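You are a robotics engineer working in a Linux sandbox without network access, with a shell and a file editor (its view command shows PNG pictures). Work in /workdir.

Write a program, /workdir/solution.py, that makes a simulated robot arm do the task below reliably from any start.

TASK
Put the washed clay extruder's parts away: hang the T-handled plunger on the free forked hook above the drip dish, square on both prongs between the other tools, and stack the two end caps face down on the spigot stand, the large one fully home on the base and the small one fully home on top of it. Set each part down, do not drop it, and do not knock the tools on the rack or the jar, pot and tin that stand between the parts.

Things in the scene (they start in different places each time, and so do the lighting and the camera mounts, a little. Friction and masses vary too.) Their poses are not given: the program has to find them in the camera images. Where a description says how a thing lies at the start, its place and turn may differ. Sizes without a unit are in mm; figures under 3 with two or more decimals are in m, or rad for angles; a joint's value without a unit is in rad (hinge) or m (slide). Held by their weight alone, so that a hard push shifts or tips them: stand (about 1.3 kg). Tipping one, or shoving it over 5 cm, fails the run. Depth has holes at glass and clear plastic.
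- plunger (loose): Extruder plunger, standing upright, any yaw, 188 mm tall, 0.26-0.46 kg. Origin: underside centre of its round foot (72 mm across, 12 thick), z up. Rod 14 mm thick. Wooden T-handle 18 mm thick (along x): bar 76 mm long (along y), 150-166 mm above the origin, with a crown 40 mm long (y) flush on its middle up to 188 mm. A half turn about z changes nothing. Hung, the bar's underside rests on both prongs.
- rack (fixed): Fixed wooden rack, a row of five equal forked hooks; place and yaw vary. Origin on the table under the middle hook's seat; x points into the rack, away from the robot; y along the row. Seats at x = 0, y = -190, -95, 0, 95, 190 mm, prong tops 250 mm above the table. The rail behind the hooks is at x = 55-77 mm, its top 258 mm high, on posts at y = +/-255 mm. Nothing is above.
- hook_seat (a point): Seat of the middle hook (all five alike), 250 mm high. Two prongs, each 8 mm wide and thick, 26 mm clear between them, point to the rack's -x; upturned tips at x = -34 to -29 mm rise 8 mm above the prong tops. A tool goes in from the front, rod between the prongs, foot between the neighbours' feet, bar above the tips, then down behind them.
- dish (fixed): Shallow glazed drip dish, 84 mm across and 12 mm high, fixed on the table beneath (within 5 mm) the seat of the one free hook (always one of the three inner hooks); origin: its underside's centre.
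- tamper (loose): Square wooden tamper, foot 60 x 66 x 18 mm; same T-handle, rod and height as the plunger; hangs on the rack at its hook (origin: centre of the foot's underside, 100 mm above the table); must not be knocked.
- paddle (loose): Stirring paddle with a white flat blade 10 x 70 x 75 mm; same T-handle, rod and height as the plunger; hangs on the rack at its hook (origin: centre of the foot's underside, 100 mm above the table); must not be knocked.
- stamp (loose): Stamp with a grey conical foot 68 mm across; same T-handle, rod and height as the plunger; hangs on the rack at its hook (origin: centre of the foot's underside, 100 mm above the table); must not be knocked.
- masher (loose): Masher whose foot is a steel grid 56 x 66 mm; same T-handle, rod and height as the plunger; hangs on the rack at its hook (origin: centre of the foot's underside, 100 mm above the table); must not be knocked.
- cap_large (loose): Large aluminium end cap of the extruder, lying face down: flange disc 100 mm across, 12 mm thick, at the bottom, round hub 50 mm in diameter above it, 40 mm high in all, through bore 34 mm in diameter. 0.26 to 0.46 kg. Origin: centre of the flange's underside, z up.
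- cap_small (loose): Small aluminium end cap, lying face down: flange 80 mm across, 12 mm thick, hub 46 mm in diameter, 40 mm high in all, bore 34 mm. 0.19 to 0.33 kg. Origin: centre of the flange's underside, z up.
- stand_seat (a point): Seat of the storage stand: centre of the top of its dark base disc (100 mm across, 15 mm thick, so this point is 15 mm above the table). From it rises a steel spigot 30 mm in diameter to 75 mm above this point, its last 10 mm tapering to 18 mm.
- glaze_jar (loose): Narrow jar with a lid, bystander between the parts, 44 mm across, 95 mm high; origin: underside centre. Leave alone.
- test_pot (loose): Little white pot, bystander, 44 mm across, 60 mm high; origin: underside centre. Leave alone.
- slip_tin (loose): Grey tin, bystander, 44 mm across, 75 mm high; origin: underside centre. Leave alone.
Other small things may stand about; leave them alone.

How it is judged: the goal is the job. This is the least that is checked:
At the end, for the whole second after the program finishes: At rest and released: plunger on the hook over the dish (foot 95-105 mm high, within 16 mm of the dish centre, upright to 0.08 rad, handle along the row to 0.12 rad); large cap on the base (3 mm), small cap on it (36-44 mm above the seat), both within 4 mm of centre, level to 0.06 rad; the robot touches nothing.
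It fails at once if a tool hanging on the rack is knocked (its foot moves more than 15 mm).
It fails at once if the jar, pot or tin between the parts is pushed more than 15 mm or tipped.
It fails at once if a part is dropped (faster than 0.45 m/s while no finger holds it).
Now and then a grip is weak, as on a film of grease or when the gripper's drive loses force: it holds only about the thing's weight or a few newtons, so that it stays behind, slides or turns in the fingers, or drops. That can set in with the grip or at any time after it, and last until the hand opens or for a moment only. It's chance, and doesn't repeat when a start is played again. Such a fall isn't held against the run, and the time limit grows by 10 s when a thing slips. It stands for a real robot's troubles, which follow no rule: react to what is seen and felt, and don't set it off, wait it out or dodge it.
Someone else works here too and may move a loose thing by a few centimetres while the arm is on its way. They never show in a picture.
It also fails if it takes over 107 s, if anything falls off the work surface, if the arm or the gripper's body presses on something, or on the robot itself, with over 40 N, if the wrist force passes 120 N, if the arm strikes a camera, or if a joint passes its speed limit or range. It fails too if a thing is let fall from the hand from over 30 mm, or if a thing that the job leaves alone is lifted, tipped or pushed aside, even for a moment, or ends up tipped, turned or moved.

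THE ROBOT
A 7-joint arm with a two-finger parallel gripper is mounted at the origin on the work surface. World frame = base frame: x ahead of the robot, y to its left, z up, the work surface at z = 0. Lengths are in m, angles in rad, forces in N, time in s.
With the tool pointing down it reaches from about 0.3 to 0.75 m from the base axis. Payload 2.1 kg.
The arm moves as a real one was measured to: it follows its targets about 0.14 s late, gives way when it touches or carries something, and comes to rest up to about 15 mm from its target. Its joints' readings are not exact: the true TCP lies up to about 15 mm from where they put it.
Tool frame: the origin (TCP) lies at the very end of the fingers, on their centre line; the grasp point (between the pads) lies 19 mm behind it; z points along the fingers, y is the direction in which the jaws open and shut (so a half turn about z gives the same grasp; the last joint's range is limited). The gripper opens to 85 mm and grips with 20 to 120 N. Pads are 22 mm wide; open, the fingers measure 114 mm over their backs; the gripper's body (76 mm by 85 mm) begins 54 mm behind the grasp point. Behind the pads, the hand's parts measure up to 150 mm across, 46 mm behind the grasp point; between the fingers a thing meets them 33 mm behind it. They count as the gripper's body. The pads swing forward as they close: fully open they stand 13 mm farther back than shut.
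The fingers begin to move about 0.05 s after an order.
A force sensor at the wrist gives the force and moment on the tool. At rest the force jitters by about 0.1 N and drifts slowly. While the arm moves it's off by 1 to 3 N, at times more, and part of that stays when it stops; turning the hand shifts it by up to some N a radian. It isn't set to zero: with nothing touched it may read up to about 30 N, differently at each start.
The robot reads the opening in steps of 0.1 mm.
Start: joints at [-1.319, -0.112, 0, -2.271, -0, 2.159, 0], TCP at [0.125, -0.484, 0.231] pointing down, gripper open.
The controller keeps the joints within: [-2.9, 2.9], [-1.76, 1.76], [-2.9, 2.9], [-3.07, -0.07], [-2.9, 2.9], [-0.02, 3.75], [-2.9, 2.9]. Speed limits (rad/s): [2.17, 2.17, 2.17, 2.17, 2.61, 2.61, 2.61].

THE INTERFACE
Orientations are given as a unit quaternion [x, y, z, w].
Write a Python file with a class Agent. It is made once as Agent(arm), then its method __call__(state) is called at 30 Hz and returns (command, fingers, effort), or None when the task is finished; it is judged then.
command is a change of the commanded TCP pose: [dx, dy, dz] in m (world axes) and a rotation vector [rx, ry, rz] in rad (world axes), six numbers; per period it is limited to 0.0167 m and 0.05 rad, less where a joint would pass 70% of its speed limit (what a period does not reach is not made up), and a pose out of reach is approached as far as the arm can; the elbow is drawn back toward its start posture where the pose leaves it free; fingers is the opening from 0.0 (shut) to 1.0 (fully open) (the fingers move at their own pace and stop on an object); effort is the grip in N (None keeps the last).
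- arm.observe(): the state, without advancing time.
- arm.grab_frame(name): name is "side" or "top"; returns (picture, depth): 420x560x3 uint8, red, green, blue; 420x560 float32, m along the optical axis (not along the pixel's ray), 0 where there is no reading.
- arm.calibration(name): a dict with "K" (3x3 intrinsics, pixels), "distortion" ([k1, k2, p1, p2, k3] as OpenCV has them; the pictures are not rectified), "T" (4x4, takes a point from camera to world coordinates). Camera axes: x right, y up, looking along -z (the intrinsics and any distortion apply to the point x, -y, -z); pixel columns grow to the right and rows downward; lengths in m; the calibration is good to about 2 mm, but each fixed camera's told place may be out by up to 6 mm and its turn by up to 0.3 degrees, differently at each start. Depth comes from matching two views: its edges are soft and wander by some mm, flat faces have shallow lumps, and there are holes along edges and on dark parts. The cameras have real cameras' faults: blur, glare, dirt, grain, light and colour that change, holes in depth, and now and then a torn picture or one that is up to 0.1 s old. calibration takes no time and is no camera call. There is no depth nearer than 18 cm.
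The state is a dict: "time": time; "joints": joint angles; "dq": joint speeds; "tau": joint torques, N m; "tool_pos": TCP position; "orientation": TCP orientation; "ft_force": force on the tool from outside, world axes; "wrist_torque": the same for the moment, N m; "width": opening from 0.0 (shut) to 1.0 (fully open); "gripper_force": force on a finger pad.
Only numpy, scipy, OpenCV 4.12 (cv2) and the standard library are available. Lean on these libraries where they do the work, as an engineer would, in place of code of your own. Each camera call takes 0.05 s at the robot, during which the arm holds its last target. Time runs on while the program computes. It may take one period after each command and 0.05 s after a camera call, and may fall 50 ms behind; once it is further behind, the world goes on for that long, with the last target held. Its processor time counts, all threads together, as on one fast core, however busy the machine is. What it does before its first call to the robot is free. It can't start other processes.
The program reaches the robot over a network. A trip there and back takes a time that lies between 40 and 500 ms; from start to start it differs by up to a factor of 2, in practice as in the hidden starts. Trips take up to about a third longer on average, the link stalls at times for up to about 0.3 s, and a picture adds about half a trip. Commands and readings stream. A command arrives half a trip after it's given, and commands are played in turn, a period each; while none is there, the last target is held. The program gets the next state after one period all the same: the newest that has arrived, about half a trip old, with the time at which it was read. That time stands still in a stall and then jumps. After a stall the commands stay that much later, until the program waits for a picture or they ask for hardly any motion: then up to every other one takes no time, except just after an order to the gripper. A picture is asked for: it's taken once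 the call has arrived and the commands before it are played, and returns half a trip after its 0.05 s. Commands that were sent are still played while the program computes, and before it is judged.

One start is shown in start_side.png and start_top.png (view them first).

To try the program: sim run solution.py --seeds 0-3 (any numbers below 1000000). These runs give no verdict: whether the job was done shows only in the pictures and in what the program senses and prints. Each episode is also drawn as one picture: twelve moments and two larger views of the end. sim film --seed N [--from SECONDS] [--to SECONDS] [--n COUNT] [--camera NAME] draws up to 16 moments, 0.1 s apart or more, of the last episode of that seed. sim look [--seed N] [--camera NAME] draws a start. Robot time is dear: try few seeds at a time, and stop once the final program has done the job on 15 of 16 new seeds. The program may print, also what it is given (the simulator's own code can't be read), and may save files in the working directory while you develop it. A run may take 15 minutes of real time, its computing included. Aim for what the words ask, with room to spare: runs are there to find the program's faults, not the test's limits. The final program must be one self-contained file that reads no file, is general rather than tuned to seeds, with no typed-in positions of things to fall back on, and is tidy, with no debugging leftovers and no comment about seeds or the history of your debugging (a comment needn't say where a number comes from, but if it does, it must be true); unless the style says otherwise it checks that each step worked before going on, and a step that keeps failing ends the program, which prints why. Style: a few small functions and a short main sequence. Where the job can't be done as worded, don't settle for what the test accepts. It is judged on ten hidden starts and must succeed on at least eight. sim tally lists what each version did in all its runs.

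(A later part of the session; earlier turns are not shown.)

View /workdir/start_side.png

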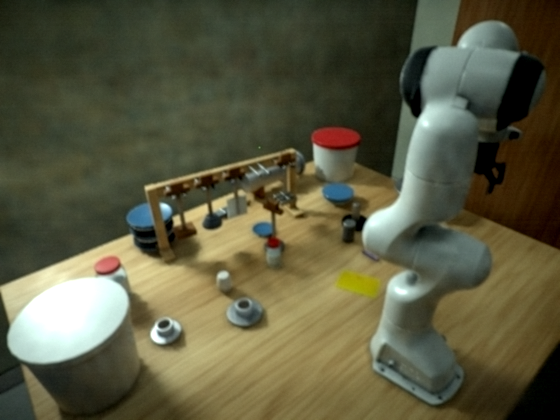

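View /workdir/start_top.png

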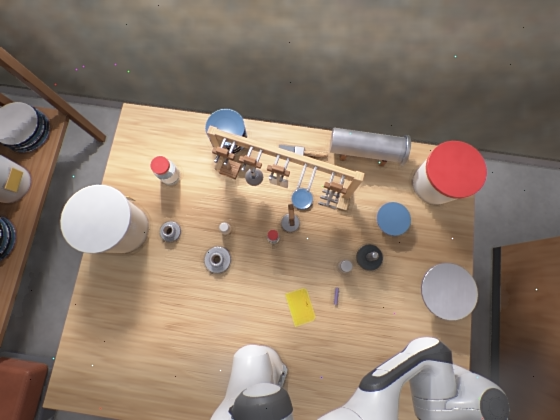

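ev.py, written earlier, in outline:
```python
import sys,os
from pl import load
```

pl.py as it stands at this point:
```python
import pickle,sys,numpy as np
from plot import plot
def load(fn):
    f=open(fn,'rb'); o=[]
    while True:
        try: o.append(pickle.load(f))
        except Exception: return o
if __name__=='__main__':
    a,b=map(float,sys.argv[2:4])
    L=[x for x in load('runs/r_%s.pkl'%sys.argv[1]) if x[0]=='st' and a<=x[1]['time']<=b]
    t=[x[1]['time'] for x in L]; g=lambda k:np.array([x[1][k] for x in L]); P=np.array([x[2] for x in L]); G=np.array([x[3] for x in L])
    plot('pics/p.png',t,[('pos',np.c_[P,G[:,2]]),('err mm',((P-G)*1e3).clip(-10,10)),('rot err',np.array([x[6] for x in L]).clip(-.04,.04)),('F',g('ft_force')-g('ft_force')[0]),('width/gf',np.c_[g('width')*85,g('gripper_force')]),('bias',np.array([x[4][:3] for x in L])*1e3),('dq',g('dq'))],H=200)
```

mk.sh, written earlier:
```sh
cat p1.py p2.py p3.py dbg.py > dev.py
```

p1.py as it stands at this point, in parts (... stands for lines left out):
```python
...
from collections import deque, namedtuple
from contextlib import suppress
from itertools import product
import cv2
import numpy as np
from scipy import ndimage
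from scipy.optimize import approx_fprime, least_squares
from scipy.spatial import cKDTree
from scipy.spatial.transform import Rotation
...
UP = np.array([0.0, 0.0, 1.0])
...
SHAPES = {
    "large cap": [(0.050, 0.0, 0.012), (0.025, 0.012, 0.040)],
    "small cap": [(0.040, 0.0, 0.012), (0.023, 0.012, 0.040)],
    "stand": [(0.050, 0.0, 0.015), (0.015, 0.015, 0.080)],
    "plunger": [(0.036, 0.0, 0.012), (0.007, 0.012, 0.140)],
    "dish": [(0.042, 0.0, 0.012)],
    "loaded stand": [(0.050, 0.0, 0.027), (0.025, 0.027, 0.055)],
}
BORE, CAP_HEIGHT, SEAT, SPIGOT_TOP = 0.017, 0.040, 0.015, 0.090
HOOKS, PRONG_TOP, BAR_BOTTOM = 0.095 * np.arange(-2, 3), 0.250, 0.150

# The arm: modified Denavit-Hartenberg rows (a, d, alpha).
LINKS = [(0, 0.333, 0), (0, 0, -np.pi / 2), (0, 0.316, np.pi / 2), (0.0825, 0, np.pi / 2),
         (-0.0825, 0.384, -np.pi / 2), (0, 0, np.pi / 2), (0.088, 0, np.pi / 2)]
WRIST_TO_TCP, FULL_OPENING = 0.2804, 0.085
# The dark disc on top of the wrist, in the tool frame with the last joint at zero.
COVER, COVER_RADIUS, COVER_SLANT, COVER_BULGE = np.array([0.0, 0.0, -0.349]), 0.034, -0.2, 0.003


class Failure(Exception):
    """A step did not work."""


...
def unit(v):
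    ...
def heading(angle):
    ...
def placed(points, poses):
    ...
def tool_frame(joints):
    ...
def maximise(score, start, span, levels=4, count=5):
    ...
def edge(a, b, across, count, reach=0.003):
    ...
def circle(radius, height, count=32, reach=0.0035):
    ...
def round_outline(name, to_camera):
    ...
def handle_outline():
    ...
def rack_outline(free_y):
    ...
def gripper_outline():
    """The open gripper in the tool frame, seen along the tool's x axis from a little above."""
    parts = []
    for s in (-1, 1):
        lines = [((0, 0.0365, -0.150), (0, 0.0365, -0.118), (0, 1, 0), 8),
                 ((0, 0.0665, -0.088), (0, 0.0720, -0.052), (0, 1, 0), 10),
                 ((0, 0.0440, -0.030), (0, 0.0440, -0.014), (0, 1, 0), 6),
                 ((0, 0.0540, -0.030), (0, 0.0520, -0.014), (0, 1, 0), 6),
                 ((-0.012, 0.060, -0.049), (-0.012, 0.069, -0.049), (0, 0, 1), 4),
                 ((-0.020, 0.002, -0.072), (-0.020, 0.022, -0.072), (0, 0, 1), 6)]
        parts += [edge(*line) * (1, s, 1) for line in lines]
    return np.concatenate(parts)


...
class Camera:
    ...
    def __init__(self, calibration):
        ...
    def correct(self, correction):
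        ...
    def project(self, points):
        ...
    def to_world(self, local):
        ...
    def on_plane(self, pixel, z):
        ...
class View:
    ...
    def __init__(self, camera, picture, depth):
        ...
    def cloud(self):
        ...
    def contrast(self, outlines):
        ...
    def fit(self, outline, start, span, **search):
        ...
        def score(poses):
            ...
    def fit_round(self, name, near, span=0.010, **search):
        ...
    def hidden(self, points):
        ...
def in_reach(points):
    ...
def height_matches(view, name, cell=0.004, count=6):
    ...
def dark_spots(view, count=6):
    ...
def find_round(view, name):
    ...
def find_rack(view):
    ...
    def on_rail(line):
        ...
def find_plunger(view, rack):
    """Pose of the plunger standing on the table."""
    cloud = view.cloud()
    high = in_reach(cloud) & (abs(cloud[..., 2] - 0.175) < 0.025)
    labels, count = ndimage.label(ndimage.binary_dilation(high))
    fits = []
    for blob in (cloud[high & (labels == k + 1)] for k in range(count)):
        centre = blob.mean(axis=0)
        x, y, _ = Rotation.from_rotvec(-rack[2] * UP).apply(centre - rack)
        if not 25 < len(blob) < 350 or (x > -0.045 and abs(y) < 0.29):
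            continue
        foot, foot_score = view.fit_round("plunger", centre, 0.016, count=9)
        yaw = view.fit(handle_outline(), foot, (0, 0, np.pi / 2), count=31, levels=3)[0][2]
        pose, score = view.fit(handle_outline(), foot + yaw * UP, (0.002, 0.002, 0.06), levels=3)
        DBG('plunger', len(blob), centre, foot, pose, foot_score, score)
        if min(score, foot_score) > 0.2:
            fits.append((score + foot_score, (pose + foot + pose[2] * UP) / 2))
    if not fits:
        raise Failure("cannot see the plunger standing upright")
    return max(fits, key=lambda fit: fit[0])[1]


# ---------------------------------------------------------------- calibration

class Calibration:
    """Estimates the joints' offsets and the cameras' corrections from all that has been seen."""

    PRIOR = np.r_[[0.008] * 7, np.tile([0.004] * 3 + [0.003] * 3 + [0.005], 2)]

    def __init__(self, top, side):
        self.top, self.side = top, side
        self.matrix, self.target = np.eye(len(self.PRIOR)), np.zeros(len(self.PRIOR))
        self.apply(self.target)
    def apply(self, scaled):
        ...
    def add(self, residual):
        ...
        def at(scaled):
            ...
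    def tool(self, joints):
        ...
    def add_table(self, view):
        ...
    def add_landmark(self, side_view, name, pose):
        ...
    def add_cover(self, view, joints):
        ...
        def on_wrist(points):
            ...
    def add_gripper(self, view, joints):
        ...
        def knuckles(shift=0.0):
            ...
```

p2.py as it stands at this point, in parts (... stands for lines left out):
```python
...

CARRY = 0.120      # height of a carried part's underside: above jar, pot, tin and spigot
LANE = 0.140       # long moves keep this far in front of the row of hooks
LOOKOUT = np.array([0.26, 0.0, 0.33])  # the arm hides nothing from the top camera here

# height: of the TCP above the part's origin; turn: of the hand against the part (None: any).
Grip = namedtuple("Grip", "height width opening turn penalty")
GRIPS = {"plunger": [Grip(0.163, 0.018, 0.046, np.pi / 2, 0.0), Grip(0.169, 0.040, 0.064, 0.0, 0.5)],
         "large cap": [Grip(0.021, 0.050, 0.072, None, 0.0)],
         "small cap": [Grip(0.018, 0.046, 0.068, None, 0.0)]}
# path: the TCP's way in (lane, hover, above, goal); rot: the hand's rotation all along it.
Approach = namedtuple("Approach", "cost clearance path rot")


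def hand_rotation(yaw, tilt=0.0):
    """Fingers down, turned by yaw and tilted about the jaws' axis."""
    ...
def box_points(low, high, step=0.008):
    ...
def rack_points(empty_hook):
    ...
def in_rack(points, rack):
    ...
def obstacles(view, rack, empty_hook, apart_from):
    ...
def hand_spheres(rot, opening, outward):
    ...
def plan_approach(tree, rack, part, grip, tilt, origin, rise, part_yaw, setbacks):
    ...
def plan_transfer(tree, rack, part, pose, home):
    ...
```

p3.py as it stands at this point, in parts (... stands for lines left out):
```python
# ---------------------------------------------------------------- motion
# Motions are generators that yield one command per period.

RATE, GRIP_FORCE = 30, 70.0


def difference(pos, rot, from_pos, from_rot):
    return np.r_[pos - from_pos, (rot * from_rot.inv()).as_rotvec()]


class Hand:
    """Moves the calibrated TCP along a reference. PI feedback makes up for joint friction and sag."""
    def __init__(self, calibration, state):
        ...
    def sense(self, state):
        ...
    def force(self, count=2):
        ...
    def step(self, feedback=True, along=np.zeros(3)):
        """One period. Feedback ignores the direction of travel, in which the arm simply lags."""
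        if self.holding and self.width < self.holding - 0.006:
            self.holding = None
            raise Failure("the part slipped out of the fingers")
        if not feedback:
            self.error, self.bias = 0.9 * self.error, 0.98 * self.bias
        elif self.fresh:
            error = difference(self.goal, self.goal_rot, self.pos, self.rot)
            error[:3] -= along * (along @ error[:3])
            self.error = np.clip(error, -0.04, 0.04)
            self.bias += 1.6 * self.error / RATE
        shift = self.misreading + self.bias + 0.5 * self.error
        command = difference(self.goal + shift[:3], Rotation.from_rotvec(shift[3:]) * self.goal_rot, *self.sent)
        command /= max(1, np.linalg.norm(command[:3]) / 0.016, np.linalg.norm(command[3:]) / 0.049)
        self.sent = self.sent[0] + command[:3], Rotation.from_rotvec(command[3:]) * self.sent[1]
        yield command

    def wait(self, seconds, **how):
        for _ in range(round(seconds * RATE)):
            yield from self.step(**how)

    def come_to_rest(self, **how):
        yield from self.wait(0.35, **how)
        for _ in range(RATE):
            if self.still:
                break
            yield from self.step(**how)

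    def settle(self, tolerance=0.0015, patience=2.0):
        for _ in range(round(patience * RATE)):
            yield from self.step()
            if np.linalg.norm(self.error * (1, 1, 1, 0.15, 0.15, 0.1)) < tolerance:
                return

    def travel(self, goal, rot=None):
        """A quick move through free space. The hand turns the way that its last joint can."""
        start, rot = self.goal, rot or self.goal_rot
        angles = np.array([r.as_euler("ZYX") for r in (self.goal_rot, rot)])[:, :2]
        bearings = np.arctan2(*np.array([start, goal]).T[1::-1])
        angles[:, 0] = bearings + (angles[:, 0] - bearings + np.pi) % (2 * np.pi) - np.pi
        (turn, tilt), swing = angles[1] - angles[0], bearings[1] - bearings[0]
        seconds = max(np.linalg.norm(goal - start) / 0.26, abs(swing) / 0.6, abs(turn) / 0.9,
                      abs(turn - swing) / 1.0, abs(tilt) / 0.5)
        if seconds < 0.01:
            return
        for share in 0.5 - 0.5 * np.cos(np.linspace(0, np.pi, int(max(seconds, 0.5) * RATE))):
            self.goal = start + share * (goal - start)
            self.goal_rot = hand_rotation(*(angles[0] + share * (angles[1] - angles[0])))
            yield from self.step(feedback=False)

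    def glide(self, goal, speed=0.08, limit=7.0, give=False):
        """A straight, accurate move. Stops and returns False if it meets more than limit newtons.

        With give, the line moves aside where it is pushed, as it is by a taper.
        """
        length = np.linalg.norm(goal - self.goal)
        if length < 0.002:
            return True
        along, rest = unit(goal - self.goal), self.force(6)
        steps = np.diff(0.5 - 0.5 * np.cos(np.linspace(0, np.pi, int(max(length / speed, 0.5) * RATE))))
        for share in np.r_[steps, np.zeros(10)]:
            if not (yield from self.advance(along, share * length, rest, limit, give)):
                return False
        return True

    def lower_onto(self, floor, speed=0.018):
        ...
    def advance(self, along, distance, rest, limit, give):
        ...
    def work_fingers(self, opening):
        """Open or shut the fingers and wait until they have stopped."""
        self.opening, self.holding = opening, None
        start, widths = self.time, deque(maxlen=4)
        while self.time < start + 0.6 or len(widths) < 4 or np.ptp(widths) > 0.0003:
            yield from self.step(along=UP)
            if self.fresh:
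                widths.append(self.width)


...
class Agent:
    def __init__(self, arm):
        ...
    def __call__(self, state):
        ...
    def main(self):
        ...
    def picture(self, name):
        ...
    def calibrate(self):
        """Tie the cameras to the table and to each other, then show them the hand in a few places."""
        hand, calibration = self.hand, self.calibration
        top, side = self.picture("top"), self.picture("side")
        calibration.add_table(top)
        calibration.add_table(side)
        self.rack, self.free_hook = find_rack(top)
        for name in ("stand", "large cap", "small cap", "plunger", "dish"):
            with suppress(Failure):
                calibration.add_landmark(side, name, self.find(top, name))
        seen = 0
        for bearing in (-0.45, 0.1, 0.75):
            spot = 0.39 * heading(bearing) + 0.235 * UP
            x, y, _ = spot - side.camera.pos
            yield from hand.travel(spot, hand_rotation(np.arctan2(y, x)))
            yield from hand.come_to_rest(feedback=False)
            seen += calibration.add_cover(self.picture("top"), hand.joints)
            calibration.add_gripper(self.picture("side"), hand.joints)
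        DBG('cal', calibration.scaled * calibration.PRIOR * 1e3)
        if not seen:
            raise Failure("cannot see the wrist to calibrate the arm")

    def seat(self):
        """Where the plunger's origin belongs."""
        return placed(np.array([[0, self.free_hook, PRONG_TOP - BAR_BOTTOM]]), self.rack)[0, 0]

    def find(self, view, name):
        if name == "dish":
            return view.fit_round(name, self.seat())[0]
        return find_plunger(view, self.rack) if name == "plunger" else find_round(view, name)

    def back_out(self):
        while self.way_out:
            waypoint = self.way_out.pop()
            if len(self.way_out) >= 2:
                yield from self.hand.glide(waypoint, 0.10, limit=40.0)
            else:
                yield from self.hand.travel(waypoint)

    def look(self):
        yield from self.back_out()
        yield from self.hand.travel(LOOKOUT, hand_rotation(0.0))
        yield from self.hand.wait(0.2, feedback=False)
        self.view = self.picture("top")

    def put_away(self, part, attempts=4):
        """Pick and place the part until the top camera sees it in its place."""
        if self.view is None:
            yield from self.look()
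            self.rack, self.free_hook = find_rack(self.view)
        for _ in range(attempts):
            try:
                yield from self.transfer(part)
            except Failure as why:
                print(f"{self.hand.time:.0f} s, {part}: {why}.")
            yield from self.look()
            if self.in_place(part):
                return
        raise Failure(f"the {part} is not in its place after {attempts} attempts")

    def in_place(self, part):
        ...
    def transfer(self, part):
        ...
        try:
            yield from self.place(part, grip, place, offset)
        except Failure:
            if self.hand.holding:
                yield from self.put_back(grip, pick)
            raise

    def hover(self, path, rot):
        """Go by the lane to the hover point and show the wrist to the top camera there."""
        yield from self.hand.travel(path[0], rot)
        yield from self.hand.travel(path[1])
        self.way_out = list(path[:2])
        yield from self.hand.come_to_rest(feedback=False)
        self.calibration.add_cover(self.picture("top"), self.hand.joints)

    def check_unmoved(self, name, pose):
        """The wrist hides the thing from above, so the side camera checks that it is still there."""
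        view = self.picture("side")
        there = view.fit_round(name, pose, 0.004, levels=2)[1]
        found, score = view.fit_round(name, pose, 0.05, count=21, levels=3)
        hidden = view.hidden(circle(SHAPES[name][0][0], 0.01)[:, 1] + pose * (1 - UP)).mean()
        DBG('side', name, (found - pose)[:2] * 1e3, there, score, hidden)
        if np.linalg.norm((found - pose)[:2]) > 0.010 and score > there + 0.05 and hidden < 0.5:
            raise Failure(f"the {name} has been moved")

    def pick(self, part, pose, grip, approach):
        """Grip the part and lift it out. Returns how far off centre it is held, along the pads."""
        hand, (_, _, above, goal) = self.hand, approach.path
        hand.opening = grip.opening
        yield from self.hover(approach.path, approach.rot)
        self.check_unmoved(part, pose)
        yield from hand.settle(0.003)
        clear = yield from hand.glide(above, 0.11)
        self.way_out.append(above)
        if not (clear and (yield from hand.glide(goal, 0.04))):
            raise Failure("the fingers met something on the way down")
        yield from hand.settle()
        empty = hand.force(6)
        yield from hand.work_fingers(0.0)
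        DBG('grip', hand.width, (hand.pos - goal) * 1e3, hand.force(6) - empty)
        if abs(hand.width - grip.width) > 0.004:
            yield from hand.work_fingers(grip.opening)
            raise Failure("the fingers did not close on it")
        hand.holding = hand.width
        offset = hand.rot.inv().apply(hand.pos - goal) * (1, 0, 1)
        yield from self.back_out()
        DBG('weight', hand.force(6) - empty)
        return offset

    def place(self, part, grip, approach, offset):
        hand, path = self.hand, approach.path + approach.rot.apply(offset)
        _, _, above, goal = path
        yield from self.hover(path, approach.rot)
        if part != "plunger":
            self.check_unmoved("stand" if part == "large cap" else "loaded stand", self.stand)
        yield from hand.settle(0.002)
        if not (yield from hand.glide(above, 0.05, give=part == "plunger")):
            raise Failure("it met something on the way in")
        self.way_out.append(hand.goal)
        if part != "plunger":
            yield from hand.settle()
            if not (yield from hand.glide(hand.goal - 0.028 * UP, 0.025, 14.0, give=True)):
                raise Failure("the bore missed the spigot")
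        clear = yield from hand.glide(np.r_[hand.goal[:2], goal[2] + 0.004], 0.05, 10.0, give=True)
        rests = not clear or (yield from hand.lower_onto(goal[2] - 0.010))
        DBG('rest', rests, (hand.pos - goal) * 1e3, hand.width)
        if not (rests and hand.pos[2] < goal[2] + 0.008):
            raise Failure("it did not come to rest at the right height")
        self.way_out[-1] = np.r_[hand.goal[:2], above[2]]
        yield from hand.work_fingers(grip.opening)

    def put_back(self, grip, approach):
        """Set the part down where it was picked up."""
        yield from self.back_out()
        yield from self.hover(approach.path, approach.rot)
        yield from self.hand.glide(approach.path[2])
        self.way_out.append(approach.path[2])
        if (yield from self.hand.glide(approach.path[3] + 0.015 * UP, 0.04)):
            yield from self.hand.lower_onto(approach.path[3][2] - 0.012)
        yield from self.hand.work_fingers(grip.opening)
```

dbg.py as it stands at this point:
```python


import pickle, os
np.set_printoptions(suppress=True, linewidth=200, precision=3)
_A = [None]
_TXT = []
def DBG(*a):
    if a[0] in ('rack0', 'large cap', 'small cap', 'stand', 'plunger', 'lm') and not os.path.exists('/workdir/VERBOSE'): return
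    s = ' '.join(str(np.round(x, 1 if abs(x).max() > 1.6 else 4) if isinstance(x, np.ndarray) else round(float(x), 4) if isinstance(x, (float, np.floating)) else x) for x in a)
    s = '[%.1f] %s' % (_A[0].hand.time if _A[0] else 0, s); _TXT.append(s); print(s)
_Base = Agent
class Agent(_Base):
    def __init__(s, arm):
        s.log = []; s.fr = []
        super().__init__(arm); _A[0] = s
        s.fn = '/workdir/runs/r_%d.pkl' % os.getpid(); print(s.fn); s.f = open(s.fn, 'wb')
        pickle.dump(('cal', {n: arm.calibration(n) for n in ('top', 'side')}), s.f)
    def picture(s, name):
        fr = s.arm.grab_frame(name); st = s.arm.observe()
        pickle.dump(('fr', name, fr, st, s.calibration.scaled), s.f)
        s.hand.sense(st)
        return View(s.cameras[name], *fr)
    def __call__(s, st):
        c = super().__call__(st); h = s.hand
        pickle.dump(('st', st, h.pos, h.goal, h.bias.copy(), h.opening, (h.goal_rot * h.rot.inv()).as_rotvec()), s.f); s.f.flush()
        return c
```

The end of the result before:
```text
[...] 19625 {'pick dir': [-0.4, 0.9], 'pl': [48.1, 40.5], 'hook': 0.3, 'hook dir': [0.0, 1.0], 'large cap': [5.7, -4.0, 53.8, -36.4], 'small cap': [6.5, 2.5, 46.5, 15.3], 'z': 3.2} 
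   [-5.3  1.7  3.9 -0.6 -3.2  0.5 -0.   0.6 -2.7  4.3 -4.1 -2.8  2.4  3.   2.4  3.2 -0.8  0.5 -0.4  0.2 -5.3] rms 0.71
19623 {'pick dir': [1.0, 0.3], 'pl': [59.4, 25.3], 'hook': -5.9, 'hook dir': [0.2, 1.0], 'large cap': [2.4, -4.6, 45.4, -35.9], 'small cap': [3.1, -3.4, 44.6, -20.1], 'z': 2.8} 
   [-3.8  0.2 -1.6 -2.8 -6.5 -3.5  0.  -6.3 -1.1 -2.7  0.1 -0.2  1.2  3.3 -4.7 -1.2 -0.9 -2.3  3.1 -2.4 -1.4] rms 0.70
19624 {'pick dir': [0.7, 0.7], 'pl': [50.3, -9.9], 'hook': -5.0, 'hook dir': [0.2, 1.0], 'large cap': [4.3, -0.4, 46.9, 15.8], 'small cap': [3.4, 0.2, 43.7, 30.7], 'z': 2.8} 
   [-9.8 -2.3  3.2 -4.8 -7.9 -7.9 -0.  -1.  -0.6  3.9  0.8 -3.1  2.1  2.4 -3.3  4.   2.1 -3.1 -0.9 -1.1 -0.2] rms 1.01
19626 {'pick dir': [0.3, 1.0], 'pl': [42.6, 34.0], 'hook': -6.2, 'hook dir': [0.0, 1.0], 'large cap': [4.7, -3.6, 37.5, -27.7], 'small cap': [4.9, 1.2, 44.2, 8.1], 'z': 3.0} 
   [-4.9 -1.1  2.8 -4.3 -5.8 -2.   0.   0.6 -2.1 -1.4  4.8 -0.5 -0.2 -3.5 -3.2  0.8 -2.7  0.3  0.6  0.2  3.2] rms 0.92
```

```bash
cd /workdir; cat > ev2.py <<'E'
import ev,numpy as np
from multiprocessing import Pool
g0=ev.gripper_outline; C0=ev.COVER.copy()
def f(a):
    x,i,show=a
    ev.COVER=C0+x[:3]*1e-3; ev.gripper_outline=lambda:g0()+[0,0,x[3]*1e-3]; ev.COVER_BULGE=.003+x[4]*1e-3
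    return ev.ev(i,True,show)
ids=(19625,19623,19624,19626)
with Pool(4) as P:
    F=lambda x,show=False:np.concatenate(P.map(f,[(np.array(x,float),i,show) for i in ids]))
    f0=F([0]*5); J=np.array([(F(3*e)-f0)/3 for e in np.eye(5)]).T; np.set_printoptions(precision=2)
    print(np.c_[f0,J]); m=np.arange(len(f0))%6>0
    x=-np.linalg.solve(J[m].T@J[m]+.05*np.eye(5),J[m].T@f0[m]); print(x); print(F(x,True))
E
OMP_NUM_THREADS=1 python3 ev2.py
```

```text
19625 {'pick dir': [-0.4, 0.9], 'pl': [48.2, 40.4], 'hook': 1.3, 'hook dir': [0.0, 1.0], 'large cap': [3.0, -0.1, 53.7, -36.5], 'small cap': [1.3, 2.2, 46.5, 15.2], 'z': 0.5} 
   [-9.3  5.5  7.2 -6.   3.6 -3.7 -0.1  3.3 -2.8  3.3 -4.5 -0.4  1.1  1.6  1.7  0.1  1.4  1.1 -0.2  1.2 -3.3] rms 0.64
19626 {'pick dir': [0.3, 1.0], 'pl': [42.8, 33.9], 'hook': -2.7, 'hook dir': [0.1, 1.0], 'large cap': [0.5, 0.0, 37.5, -27.8], 'small cap': [-0.9, 1.7, 44.3, 8.0], 'z': 0.2} 
   [-9.4  5.4  7.  -6.4  2.1 -5.9 -0.   3.2 -1.9 -1.2  4.   0.6 -1.2 -3.7 -3.2 -1.3 -0.4  0.5  0.6  1.5  5.9] rms 0.88
19624 {'pick dir': [0.7, 0.7], 'pl': [50.3, -10.1], 'hook': -2.3, 'hook dir': [0.2, 1.0], 'large cap': [-1.3, -0.4, 47.0, 15.6], 'small cap': [-1.6, -0.8, 43.8, 30.5], 'z': -0.1} 
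   [-12.6   2.7   4.8  -9.4  -0.6 -11.4  -0.1   1.4  -1.2   3.4   0.1  -1.6   1.4   1.6  -3.2   1.4   3.7  -3.1  -0.9  -0.4   1.6] rms 0.81
19623 {'pick dir': [1.0, 0.3], 'pl': [59.5, 25.2], 'hook': -0.1, 'hook dir': [0.2, 1.0], 'large cap': [-0.3, -1.0, 45.4, -35.9], 'small cap': [-1.1, -0.6, 44.6, -20.1], 'z': -0.2} 
   [-9.9  6.5  5.3 -7.7  1.1 -3.6 -0.  -3.7 -0.5 -5.1 -0.4  1.3  0.2  1.1 -4.4 -4.4  0.4 -1.7  3.  -0.9 -0.3] rms 0.71
[[ 0.26 -0.5  -0.23 -0.18 -0.06  0.08]
 [ 5.67  0.05  0.51  0.31  0.38 -0.22]
 [-4.    0.2   0.53 -0.38 -0.39  0.24]
 [ 6.51 -0.07 -0.11  0.2   0.31 -0.42]
 [ 2.5   0.2   0.73  0.16 -0.13 -0.14]
 [ 3.23  0.41  0.06  0.31  0.07 -0.53]
 [-5.95  0.43  0.56  0.13 -0.45  0.19]
 [ 2.43 -0.08  0.4   0.26  0.16 -0.4 ]
 [-4.63  0.18  0.57 -0.44 -0.33  0.13]
 [ 3.1   0.04  0.3   0.32  0.17 -0.45]
 [-3.44  0.22  0.65 -0.2  -0.19  0.13]
 [ 2.83  0.39  0.05  0.35  0.06 -0.61]
 [-5.01  0.26  0.   -0.01 -0.2   0.24]
 [ 4.27 -0.11 -0.3   0.42  0.27 -0.61]
 [-0.44  0.19  0.71  0.24 -0.05 -0.03]
 [ 3.44 -0.25 -0.48  0.3   0.26 -0.51]
 [ 0.25  0.34  0.78  0.45  0.07 -0.21]
 [ 2.78  0.41  0.05  0.36  0.09 -0.55]
 [-6.2   0.07 -0.08 -0.26 -0.38  0.13]
 [ 4.7  -0.05  0.36  0.18  0.15 -0.43]
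 [-3.64  0.12  0.6  -0.27 -0.27  0.25]
 [ 4.86 -0.01 -0.12  0.27  0.27 -0.58]
 [ 1.2   0.16  0.67  0.06 -0.01  0.04]
 [ 2.98  0.41  0.06  0.31  0.08 -0.52]]
[ 0.95 -0.72 -0.76 -8.77  4.09]
[ 1.29  2.96 -0.14  1.31  2.15  0.49 -0.09 -0.34 -1.01 -1.06 -0.58 -0.25 -2.27 -1.31 -0.42 -1.6  -0.78 -0.13 -2.73  0.48  0.04 -0.95  1.73  0.21]
```

```bash
cd /workdir; cat > ev3.py <<'E'
import ev,numpy as np
from multiprocessing import Pool
g0=ev.gripper_outline; C0=ev.COVER.copy()
def f(a):
    x,i,h,pr=a
    ev.COVER=C0+x[:3]*1e-3; ev.gripper_outline=lambda:g0()+[0,0,x[3]*1e-3]; ev.COVER_BULGE=.003+x[4]*1e-3; ev.Calibration.PRIOR[:7]=pr
    return ev.ev(i,h,False)
ids=(19625,19623,19624,19626)
np.set_printoptions(precision=1)
with Pool(4) as P:
  for h in(True,False):
    F=lambda x:np.concatenate(P.map(f,[(np.array(x,float),i,h,.01) for i in ids]))
    x=np.array([0,0,0,-7,3.]); f0=F(x); print(f0); J=np.array([(F(x+2*e)-F(x-2*e))/4 for e in np.eye(5)]).T
    x=x-np.linalg.solve(J.T@J+.2*np.eye(5),J.T@f0); f0=F(x); print(h,x,f0,f0.std())
E
OMP_NUM_THREADS=1 python3 ev3.py
```

```text
[ 1.   4.2 -0.8  2.4  2.6  1.1 -0.8  0.6 -1.8  0.2 -1.   0.5 -3.4 -0.  -0.1 -0.5 -0.1  0.5 -3.6  1.7 -0.5  0.5  2.   0.8]
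True [ 1.7 -1.7 -1.  -8.7  4. ] [ 1.5  2.6 -0.5  1.4  1.7  0.7  0.7 -0.5 -1.2 -1.1 -0.7 -0.  -1.7 -1.7 -0.9 -1.6 -1.2  0.1 -2.3  0.1  0.1 -1.1  1.1  0.5] 1.2297287119265081
[ 1.5  5.3 -1.2  2.8  2.   1.  -0.2  1.1 -1.6  0.4 -0.9  0.5 -2.7 -0.4 -0.9 -0.5 -1.3  0.  -3.9  2.4  0.5  0.6  2.4  0.8]
False [-0.1 -1.2 -0.6 -9.4  3.2] [ 1.7  4.  -0.7  1.2  1.3  0.2  1.1 -0.2 -0.7 -1.  -0.2 -0.3 -1.8 -1.7 -1.2 -1.9 -1.9 -0.8 -2.8  0.8  0.9 -1.1  2.  -0.2] 1.5145008538825857
```

```bash
cd /workdir; python3 - <<'E'
s=open('p1.py').read()
s=s.replace("np.array([0.0, 0.0, -0.349]), 0.034, -0.2, 0.003","np.array([0.001, -0.0015, -0.350]), 0.034, -0.2, 0.007")
a=s.index("        lines = [((0, 0.0365"); b=s.index("        parts += [edge(*line)")
s=s[:a]+'''        lines = [((0, 0.0365, -0.159), (0, 0.0365, -0.127), (0, 1, 0), 8),             # body
                 ((0, 0.0665, -0.097), (0, 0.0720, -0.061), (0, 1, 0), 10),            # outer link
                 ((0, 0.0440, -0.039), (0, 0.0440, -0.023), (0, 1, 0), 6),             # pad
                 ((0, 0.0540, -0.039), (0, 0.0520, -0.023), (0, 1, 0), 6),             # finger's back
                 ((-0.012, 0.060, -0.058), (-0.012, 0.069, -0.058), (0, 0, 1), 4),     # knuckle
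                 ((-0.020, 0.002, -0.081), (-0.020, 0.022, -0.081), (0, 0, 1), 6)]     # palm
'''+s[b:]
s=s.replace("[0.008] * 7","[0.01] * 7")
open('p1.py','w').write(s)
s=open('p2.py').read()
s=s.replace("Grip(0.163, 0.018, 0.046","Grip(0.166, 0.018, 0.056").replace("Grip(0.169, 0.040, 0.064","Grip(0.170, 0.040, 0.068").replace("Grip(0.021, 0.050, 0.072","Grip(0.019, 0.050, 0.074").replace("Grip(0.018, 0.046, 0.068","Grip(0.018, 0.046, 0.070")
open('p2.py','w').write(s)
s=open('p3.py').read()
s=s.replace('''            self.holding = None
            raise Failure("the part slipped''','''            self.opening, self.holding = self.holding + RELEASE, None
            raise Failure("the part slipped''')
s=s.replace('RATE, GRIP_FORCE = 30, 70.0','RATE, GRIP_FORCE = 30, 70.0\nRELEASE = 0.018  # how far the fingers open to let go\nSAG = np.array([0, 0, 0.008, 0, 0, 0])  # how far the arm gives way under a part')
s=s.replace("0.9 * self.error, 0.98 * self.bias","0.9 * self.error, 0.97 * self.bias + 0.03 * SAG * bool(self.holding)")
a=s.index("    def come_to_rest"); b=s.index("    def travel")
s=s[:a]+'''    def come_to_rest(self):
        for tick in range(RATE):
            if tick > 8 and self.still:
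                return
            yield from self.step(feedback=False)

    def settle(self, tolerance, patience=1.5):
        """Wait until the hand is within tolerance across the table; height counts half."""
        for _ in range(round(patience * RATE)):
            yield from self.step()
            if np.linalg.norm(self.error * (1, 1, 0.5, 0.1, 0.1, 0.1)) < tolerance:
                return

'''+s[b:]
s=s.replace("/ 0.26, abs(swing) / 0.6, abs(turn) / 0.9,\n                      abs(turn - swing) / 1.0","/ 0.26, abs(swing) / 0.6, abs(turn) / 0.92,\n                      abs(turn - swing) / 1.05")
s=s.replace("speed=0.08, limit=7.0","speed, limit=8.0")
s=s.replace('''                return True
        return False

    def advance''','''                return True
        return self.force(6)[2] - rest[2] > 1.2

    def advance''')
s=s.replace('''            yield from self.step(along=UP)
            if self.fresh''','''            yield from self.step(feedback=False)
            if self.fresh''').replace("start + 0.6 or","start + 0.55 or")
s=s.replace("come_to_rest(feedback=False)","come_to_rest()")
s=s.replace('''            raise Failure("cannot see the wrist to calibrate the arm")
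''','''            raise Failure("cannot see the wrist to calibrate the arm")
        self.view = top
        self.rack, self.free_hook = find_rack(top)
''')
s=s.replace('''        if self.view is None:
            yield from self.look()
            self.rack, self.free_hook = find_rack(self.view)
''','')
s=s.replace('''                print(f"{self.hand.time:.0f} s, {part}: {why}.")
''','''                print(f"{self.hand.time:.0f} s, {part}: {why}.")
                yield from self.hand.work_fingers(self.hand.opening)
''')
a=s.index("    def back_out"); b=s.index("    def look")
s=s[:a]+'''    def back_out(self):
        while self.way_out:
            *rest, waypoint = self.way_out
            if not rest:
                yield from self.hand.travel(waypoint)
            elif len(rest) == 1 or np.linalg.norm((rest[-1] - waypoint)[:2]) > 0.010:
                yield from self.hand.glide(waypoint, 0.13, limit=30.0)
            self.way_out = rest

'''+s[b:]
s=s.replace("hand_rotation(0.0))","hand_rotation(-0.5))").replace("        yield from self.hand.wait(0.2, feedback=False)\n","")
a=s.index("    def wait("); b=s.index("    def come_to_rest"); s=s[:a]+s[b:]
a=s.index("    def hover("); b=s.index("    def check_unmoved")
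s=s[:a]+'''    def hover(self, path, rot):
        """Go by the lane to the hover point of an approach."""
        yield from self.hand.travel(path[0], rot)
        self.way_out = [path[0]]
        yield from self.hand.travel(path[1])
        self.way_out.append(path[1])
        yield from self.hand.come_to_rest()

'''+s[b:]
a=s.index("        self.check_unmoved(part, pose)"); b=s.index("        empty = hand.force(6)")
s=s[:a]+'''        if not (yield from hand.glide(above, 0.11)):
            raise Failure("the hand met something on the way down")
        self.way_out.append(above)
        self.check_unmoved(part, pose)
        yield from hand.settle(0.004)
        if not (yield from hand.glide(goal, 0.04)):
            raise Failure("the fingers met something on the way down")
        self.check_unmoved(part, pose)
        yield from hand.settle(0.0025, 1.0)
'''+s[b:]
a=s.index('''        if part != "plunger":
            self.check_unmoved'''); b=s.index("    def put_back")
s=s[:a]+'''        self.calibration.add_cover(self.picture("top"), hand.joints)
        yield from hand.settle(0.002 if part == "plunger" else 0.006)
        if not (yield from hand.glide(above, 0.05, give=part == "plunger")):
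            raise Failure("it met something on the way in")
        self.way_out.append(hand.goal)
        if part != "plunger":
            self.check_unmoved("stand" if part == "large cap" else "loaded stand", self.stand)
            yield from hand.settle(0.002)
            if not (yield from hand.glide(hand.goal - 0.028 * UP, 0.03, 14.0, give=True)):
                raise Failure("the bore missed the spigot")
        clear = yield from hand.glide(np.r_[hand.goal[:2], goal[2] + 0.002], 0.06, 10.0, give=True)
        rests = not clear or (yield from hand.lower_onto(goal[2] - 0.008))
        DBG('rest', rests, (hand.pos - goal) * 1e3, hand.width)
        if not (rests and hand.pos[2] < goal[2] + (0.022 if part == "plunger" else 0.010)):
            raise Failure("it did not come to rest at the right height")
        self.way_out[-1] = np.r_[hand.goal[:2], above[2]]
        yield from hand.work_fingers(grip.width + RELEASE)

'''+s[b:]
s=s.replace("glide(approach.path[2])","glide(approach.path[2], 0.1)")
open('p3.py','w').write(s)
s=open('dbg.py').read()
s=s.replace("'plunger', 'lm')","'plunger', 'lm', 'contact')")
open('dbg.py','w').write(s)
E
sh mk.sh; sim run dev.py --seeds 0,1,3,5 > o.txt; cat o.txt
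```

```text
seed 0: stopped at 54.97 s: the arm or the gripper's body pressed on something with over 40 N (gripper body on rack_c16) (54.97 s, 2.48 s of it while the program computed)
  peaks (forces smoothed over 0.04 s; joint_speed as a share of its limit): {'wrist_N': 28.39, 'joint_speed': 0.71}
  printed:
    /workdir/runs/r_26157.pkl
    [3.4] cover [ 1.343 -0.938  0.   ] 0.6575
    [3.8] grip [ 0.  -0.4  4.5] 0.588
    [5.5] cover [2.6 0.  0. ] 0.6035
    [5.8] grip [0.    0.    0.362] 0.6033
    [7.7] cover [ 0.132 -0.586  0.   ] 0.6515
    [8.1] grip [ 0.   3.7 -2.8] 0.6817
    [8.1] cal [ -1.9   4.8  -4.   -5.9   2.  -15.    0.1  -3.5  -2.2   0.2   0.4   1.1  -0.7  -2.5  -1.2   0.1   3.   -1.9  -2.1   0.9  -3.6]
    [8.1] plan plunger [0.458 0.303 0.53 ] [ 0.643 -0.122  0.1  ] 0.018 [2.1 0. ] [1.373 0.   ] 0.0315 0.0154
    [13.0] side plunger [ 3.1 -0.7] 0.5761 0.5769 0.0
    [15.4] side plunger [2.4 0. ] 0.5744 0.5743 0.0
    [17.1] grip 0.0165 [-0.072  0.184  0.911] [ 0.561  0.298 -0.292]
    [18.3] weight [-0.4 -0.5 -2.8]
    [21.3] cover [ 0.2 -2.3  0. ] 0.6211
    [25.6] rest True [ 6.2 -0.2  1. ] 0.0165
    [31.0] crown 49
    [31.0] plan large cap [0.553 0.128 0.   ] [ 0.552 -0.357  0.015] 0.05 [-0.372  0.   ] [-0.874  0.   ] 0.0246 0.0063
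    [35.4] side large cap [-2.6  0.7] 0.3906 0.3909 0.0
    [36.8] side large cap [ 40.  -33.1] 0.4082 0.4259 0.0
    [37.4] grip 0.0476 [-0.2 -1.7 -0. ] [-1.2 -0.6  5.1]
    [39.1] weight [ 0.6  0.4 -2.6]
    [42.5] cover [-1.7  0.5  0. ] 0.5838
    [43.9] side stand [-3.1  7. ] 0.3876 0.3893 0.1875
    [47.1] rest True [-0.357  0.567 -0.034] 0.0476
    [51.6] stack [ 0.003 -0.005  0.   ] 0.5011 0.0444 0.0281
    [51.6] plan large cap [0.776 0.008 0.   ] [ 0.699 -0.045  0.015] 0.05 [ 1.511 -0.5  ] [ 2.3 -0.5] -0.0321 -0.0309
seed 1: ran (71.0 s, 2.32 s of it while the program computed)
  peaks (forces smoothed over 0.04 s; joint_speed as a share of its limit): {'wrist_N': 9.46, 'joint_speed': 0.61}
  printed:
    /workdir/runs/r_26163.pkl
    [3.3] cover [-5.4  1.6  0. ] 0.6364
    [3.7] grip [ 0.  -1.4  2.8] 0.6476
    [5.3] cover [0.352 1.157 0.   ] 0.6382
    [5.8] grip [ 0.    -0.136 -0.738] 0.5837
    [7.7] cover [-0.718  0.352  0.   ] 0.6715
    [8.2] grip [ 0.   0.2 -2.9] 0.6408
    [8.2] cal [-0.2  5.4 -0.9 -8.1  1.3 -1.8 -0.   3.8 -3.1  2.2 -3.9  0.2 -0.1  0.8  1.9 -0.   1.1  0.9 -0.2  1.3 -3.9]
    [8.2] plan plunger [0.482 0.403 0.391] [0.593 0.028 0.1  ] 0.018 [2. 0.] [1.562 0.   ] 0.025 0.0154
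    [13.6] side plunger [-1.9  1.2] 0.3921 0.392 0.0
    [16.0] side plunger [-1.9  1.2] 0.3922 0.3922 0.0
    [17.7] grip 0.0165 [ 0.774 -1.517  0.438] [0.427 0.484 0.321]
    [19.4] weight [ 0.5 -0.4 -4.3]
    [22.3] cover [ 0.7 -2.1  0. ] 0.6826
    [26.3] rest True [4.5 0.2 0.5] 0.0165
    [31.8] crown 62
    [31.8] plan large cap [ 0.54  -0.368  0.   ] [ 0.51  -0.093  0.015] 0.05 [-0.599 -0.17 ] [-0.48 -0.17] 0.0217 0.0011
    [36.5] side large cap [ 3.8 -7. ] 0.4693 0.471 0.0
    [37.9] side large cap [ 4.3 -6.2] 0.4728 0.4735 0.0
    [38.5] grip 0.0478 [ 0.833  0.995 -0.64 ] [-2.3  0.8  5.1]
    [40.2] weight [-0.2 -0.  -4.4]
    [43.1] cover [-0.938 -1.343  0.   ] 0.6272
    [44.7] side stand [-3.1  3.1] 0.4625 0.4625 0.1875
    [48.0] rest True [-0.38  -0.363  0.227] 0.0478
    [51.7] stack [ 0.002 -0.003  0.   ] 0.5631 0.0507 0.0296
    [51.7] plan small cap [0.468 0.154 0.   ] [ 0.512 -0.096  0.055] 0.046 [ 0.018 -0.17 ] [-0.185 -0.17 ] 0.0245 0.0092
    [56.1] side small cap [-0.5 -1.9] 0.3718 0.3723 0.0625
    [57.5] side small cap [ 14.3 -28.1] 0.3312 0.3603 0.125
    [58.1] grip 0.0429 [ 0.823 -0.101  1.047] [-0.137  0.238  0.632]
    [59.8] weight [ 0.1 -0.1 -2.8]
    [62.3] cover [-0.806 -0.586  0.   ] 0.6205
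    [63.5] side loaded stand [-5.  5.] 0.4365 0.4365 0.2812
    [66.2] rest True [0.079 0.611 0.155] 0.0429
    [69.6] stack [-0.     0.001  0.   ] 0.5212 0.0833 0.062
    All three parts are put away.
seed 3: ran (79.38 s, 2.19 s of it while the program computed)
  peaks (forces smoothed over 0.04 s; joint_speed as a share of its limit): {'wrist_N': 12.78, 'joint_speed': 0.66}; upsets: ['plunger was moved 25 mm at 5.0 s']
  printed:
    /workdir/runs/r_26161.pkl
    [3.4] cover [ 1.7 -2.5  0. ] 0.6479
    [3.9] grip [0.  1.6 5.7] 0.5199
    [5.6] cover [ 1.8 -0.2  0. ] 0.6309
    [5.9] grip [0.  4.  2.8] 0.5142
    [7.8] cover [0.088 0.    0.   ] 0.6593
    [8.2] grip [ 0.  -4.7 -0.6] 0.6569
    [8.2] cal [-6.   8.3 -1.6 -6.2 -4.  -4.8  0.  -0.7 -0.2 -1.2  2.3 -1.1 -2.9 -4.3 -2.5 -1.9 -0.1  0.8  1.5  2.3  2.7]
    [8.2] plan plunger [0.387 0.205 0.637] [ 0.642 -0.011  0.1  ] 0.018 [-0.934  0.   ] [-1.541  0.   ] 0.0505 0.0154
    [11.3] side plunger [-8.8 20. ] 0.2773 0.4577 0.0
    11 s, plunger: the plunger has been moved.
    [14.2] crown 0
    [14.2] plan plunger [0.376 0.228 0.671] [ 0.642 -0.011  0.1  ] 0.018 [-0.9  0. ] [-1.541  0.   ] 0.0435 0.0154
    [17.6] side plunger [ 2.4 -3.8] 0.4572 0.4573 0.0
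    [19.1] side plunger [ 2.  -3.8] 0.4533 0.4536 0.0312
    [19.8] grip 0.0164 [-0.478 -0.521  0.579] [ 0.255 -0.195  0.759]
    [20.9] weight [ 0.4 -0.5 -2.3]
    [23.5] cover [ 1.343 -1.562  0.   ] 0.6285
    [27.7] rest True [5.1 0.3 0.5] 0.0164
    [31.8] crown 47
    [31.8] plan large cap [0.347 0.328 0.   ] [ 0.512 -0.154  0.015] 0.05 [0.757 0.   ] [-0.293  0.   ] inf 0.0198
    [35.4] side large cap [1.9 0. ] 0.5188 0.5193 0.125
    [36.9] side large cap [1.9 0.7] 0.4775 0.4778 0.0938
    [37.6] grip 0.0474 [ 0.004 -0.65   0.89 ] [-0.07   0.432  1.52 ]
    [38.8] weight [ 0.2  0.4 -1.9]
    [42.2] cover [ 0.132 -1.157  0.   ] 0.6157
    [44.0] side stand [0. 0.] 0.503 0.503 0.0625
    [47.4] rest True [-0.412  0.74   0.716] 0.0474
    [51.3] stack [ 0.004 -0.001  0.   ] 0.5138 0.0502 0.0297
    [51.3] plan small cap [ 0.422 -0.343  0.   ] [ 0.516 -0.155  0.055] 0.046 [-0.682  0.   ] [-0.292  0.   ] 0.0339 0.0313
    [55.0] side small cap [-36.2 -30.5] 0.2756 0.2775 0.3125
    [56.5] side small cap [ 43.8 -36.3] 0.2732 0.3194 0.3125
    [57.1] grip 0.0435 [0.703 1.445 0.369] [-1.2  0.9  5. ]
    58 s, small cap: the part slipped out of the fingers.
    [60.9] stack [0. 0. 0.] 0.5136 0.0477 0.0277
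    [60.9] plan small cap [ 0.425 -0.342  0.   ] [ 0.516 -0.155  0.055] 0.046 [-0.677  0.   ] [-0.292  0.   ] 0.0324 0.0313
    [64.8] side small cap [-34.3 -31.4] 0.2701 0.2733 0.3125
    [66.2] side small cap [ 44.3 -38.6] 0.268 0.3131 0.3125
    [66.9] grip 0.043 [0.849 0.968 0.361] [-0.791 -0.575  0.454]
    [68.0] weight [-1.1  0.4 -2.9]
    [70.2] cover [-0.132 -1.069  0.   ] 0.6242
    [71.5] side loaded stand [-5.   0.7] 0.4663 0.4664 0.1562
    [74.2] rest True [-1.6  0.5  0.3] 0.043
    [78.0] stack [-0.004  0.002  0.   ] 0.4954 0.0767 0.0581
    All three parts are put away.
seed 5: ran (63.97 s, 1.72 s of it while the program computed)
  peaks (forces smoothed over 0.04 s; joint_speed as a share of its limit): {'wrist_N': 4.29, 'joint_speed': 0.63}
  printed:
    /workdir/runs/r_26160.pkl
    [3.4] cover [-2.9 -1.3  0. ] 0.6566
    [3.7] grip [ 0.    -0.497  1.246] 0.648
    [5.2] cover [0.7 1.9 0. ] 0.6575
    [5.6] grip [0.  2.7 1.5] 0.6566
    [7.3] cover [ 0.454 -0.718  0.   ] 0.6676
    [7.6] grip [ 0.  -0.5 -3.3] 0.736
    [7.6] cal [-4.1  6.  -1.  -7.8 -2.  -8.   0.   1.8 -1.7  2.   0.3  0.8  1.4 -1.2  0.4  0.7 -2.2 -0.7  1.2 -0.5 -1.1]
    [7.6] plan plunger [ 0.488  0.152 -1.228] [ 0.542 -0.078  0.1  ] 0.018 [ 0.343 -0.17 ] [-1.7 -0.2] 0.0116 0.014
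    [11.6] side plunger [ 1.2 -1.9] 0.408 0.4079 0.0
    [12.9] side plunger [ 0.469 -1.172] 0.4084 0.4082 0.0
    [13.9] grip 0.0164 [ 0.836 -0.648  0.486] [-0.03   0.199  1.08 ]
    [16.2] weight [ 0.3 -0.2 -2.7]
    [19.8] cover [ 0.  -2.5  0. ] 0.6657
    [23.6] rest True [ 3.5 -0.1  0.9] 0.0164
    [28.0] crown 53
    [28.0] plan large cap [ 0.417 -0.144  0.   ] [0.553 0.376 0.015] 0.05 [-0.632  0.   ] [0.597 0.   ] 0.0326 0.0448
    [31.7] side large cap [ 1.2 -3.1] 0.3122 0.3122 0.0
    [33.0] side large cap [ 34.3 -48.1] 0.397 0.4617 0.0
    33 s, large cap: the large cap has been moved.
    [36.6] stack [-0.002 -0.003  0.   ] 0.5399 0.0173 0.0159
    [36.6] plan large cap [ 0.417 -0.144  0.   ] [0.553 0.376 0.015] 0.05 [-0.632  0.   ] [0.597 0.   ] 0.0326 0.0448
    [40.4] side large cap [ 1.2 -3.1] 0.3079 0.3079 0.0
    [41.7] side large cap [ 34.3 -48.8] 0.3965 0.4567 0.0
    42 s, large cap: the large cap has been moved.
    [45.3] stack [-0.002 -0.003  0.   ] 0.5386 0.0195 0.0165
    [45.3] plan large cap [ 0.417 -0.144  0.   ] [0.553 0.376 0.015] 0.05 [-0.632  0.   ] [0.597 0.   ] 0.0326 0.0448
    [48.9] side large cap [ 1.2 -3.1] 0.3094 0.3095 0.0
    [50.2] side large cap [ 33.6 -47.4] 0.3968 0.4533 0.0
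    50 s, large cap: the large cap has been moved.
    [53.9] stack [-0.002 -0.003  0.   ] 0.5393 0.0164 0.0147
    [53.9] plan large cap [ 0.417 -0.144  0.   ] [0.553 0.376 0.015] 0.05 [-0.632  0.   ] [0.596 0.   ] 0.0326 0.0445
    [57.6] side large cap [ 1.2 -3.1] 0.3086 0.3086 0.0
    [59.0] side large cap [ 33.6 -48.1] 0.3958 0.4569 0.0
    59 s, large cap: the large cap has been moved.
    [62.6] stack [-0.002 -0.003  0.   ] 0.5392 0.0183 0.0155
    Stopped: the large cap is not in its place after 4 attempts.
seed 0 drawn, picture: /workdir/pics/film_42_0.png
seed 1 drawn, picture: /workdir/pics/film_42_1.png
seed 3 drawn, picture: /workdir/pics/film_42_3.png
seed 5 drawn, picture: /workdir/pics/film_42_5.png
4 run
```

```bash
cd /workdir; python3 pl.py 26163 19 52; sim look --seed 22 --camera top
```

View /workdir/pics/p.png

```text
picture: /workdir/pics/look_1.png
```

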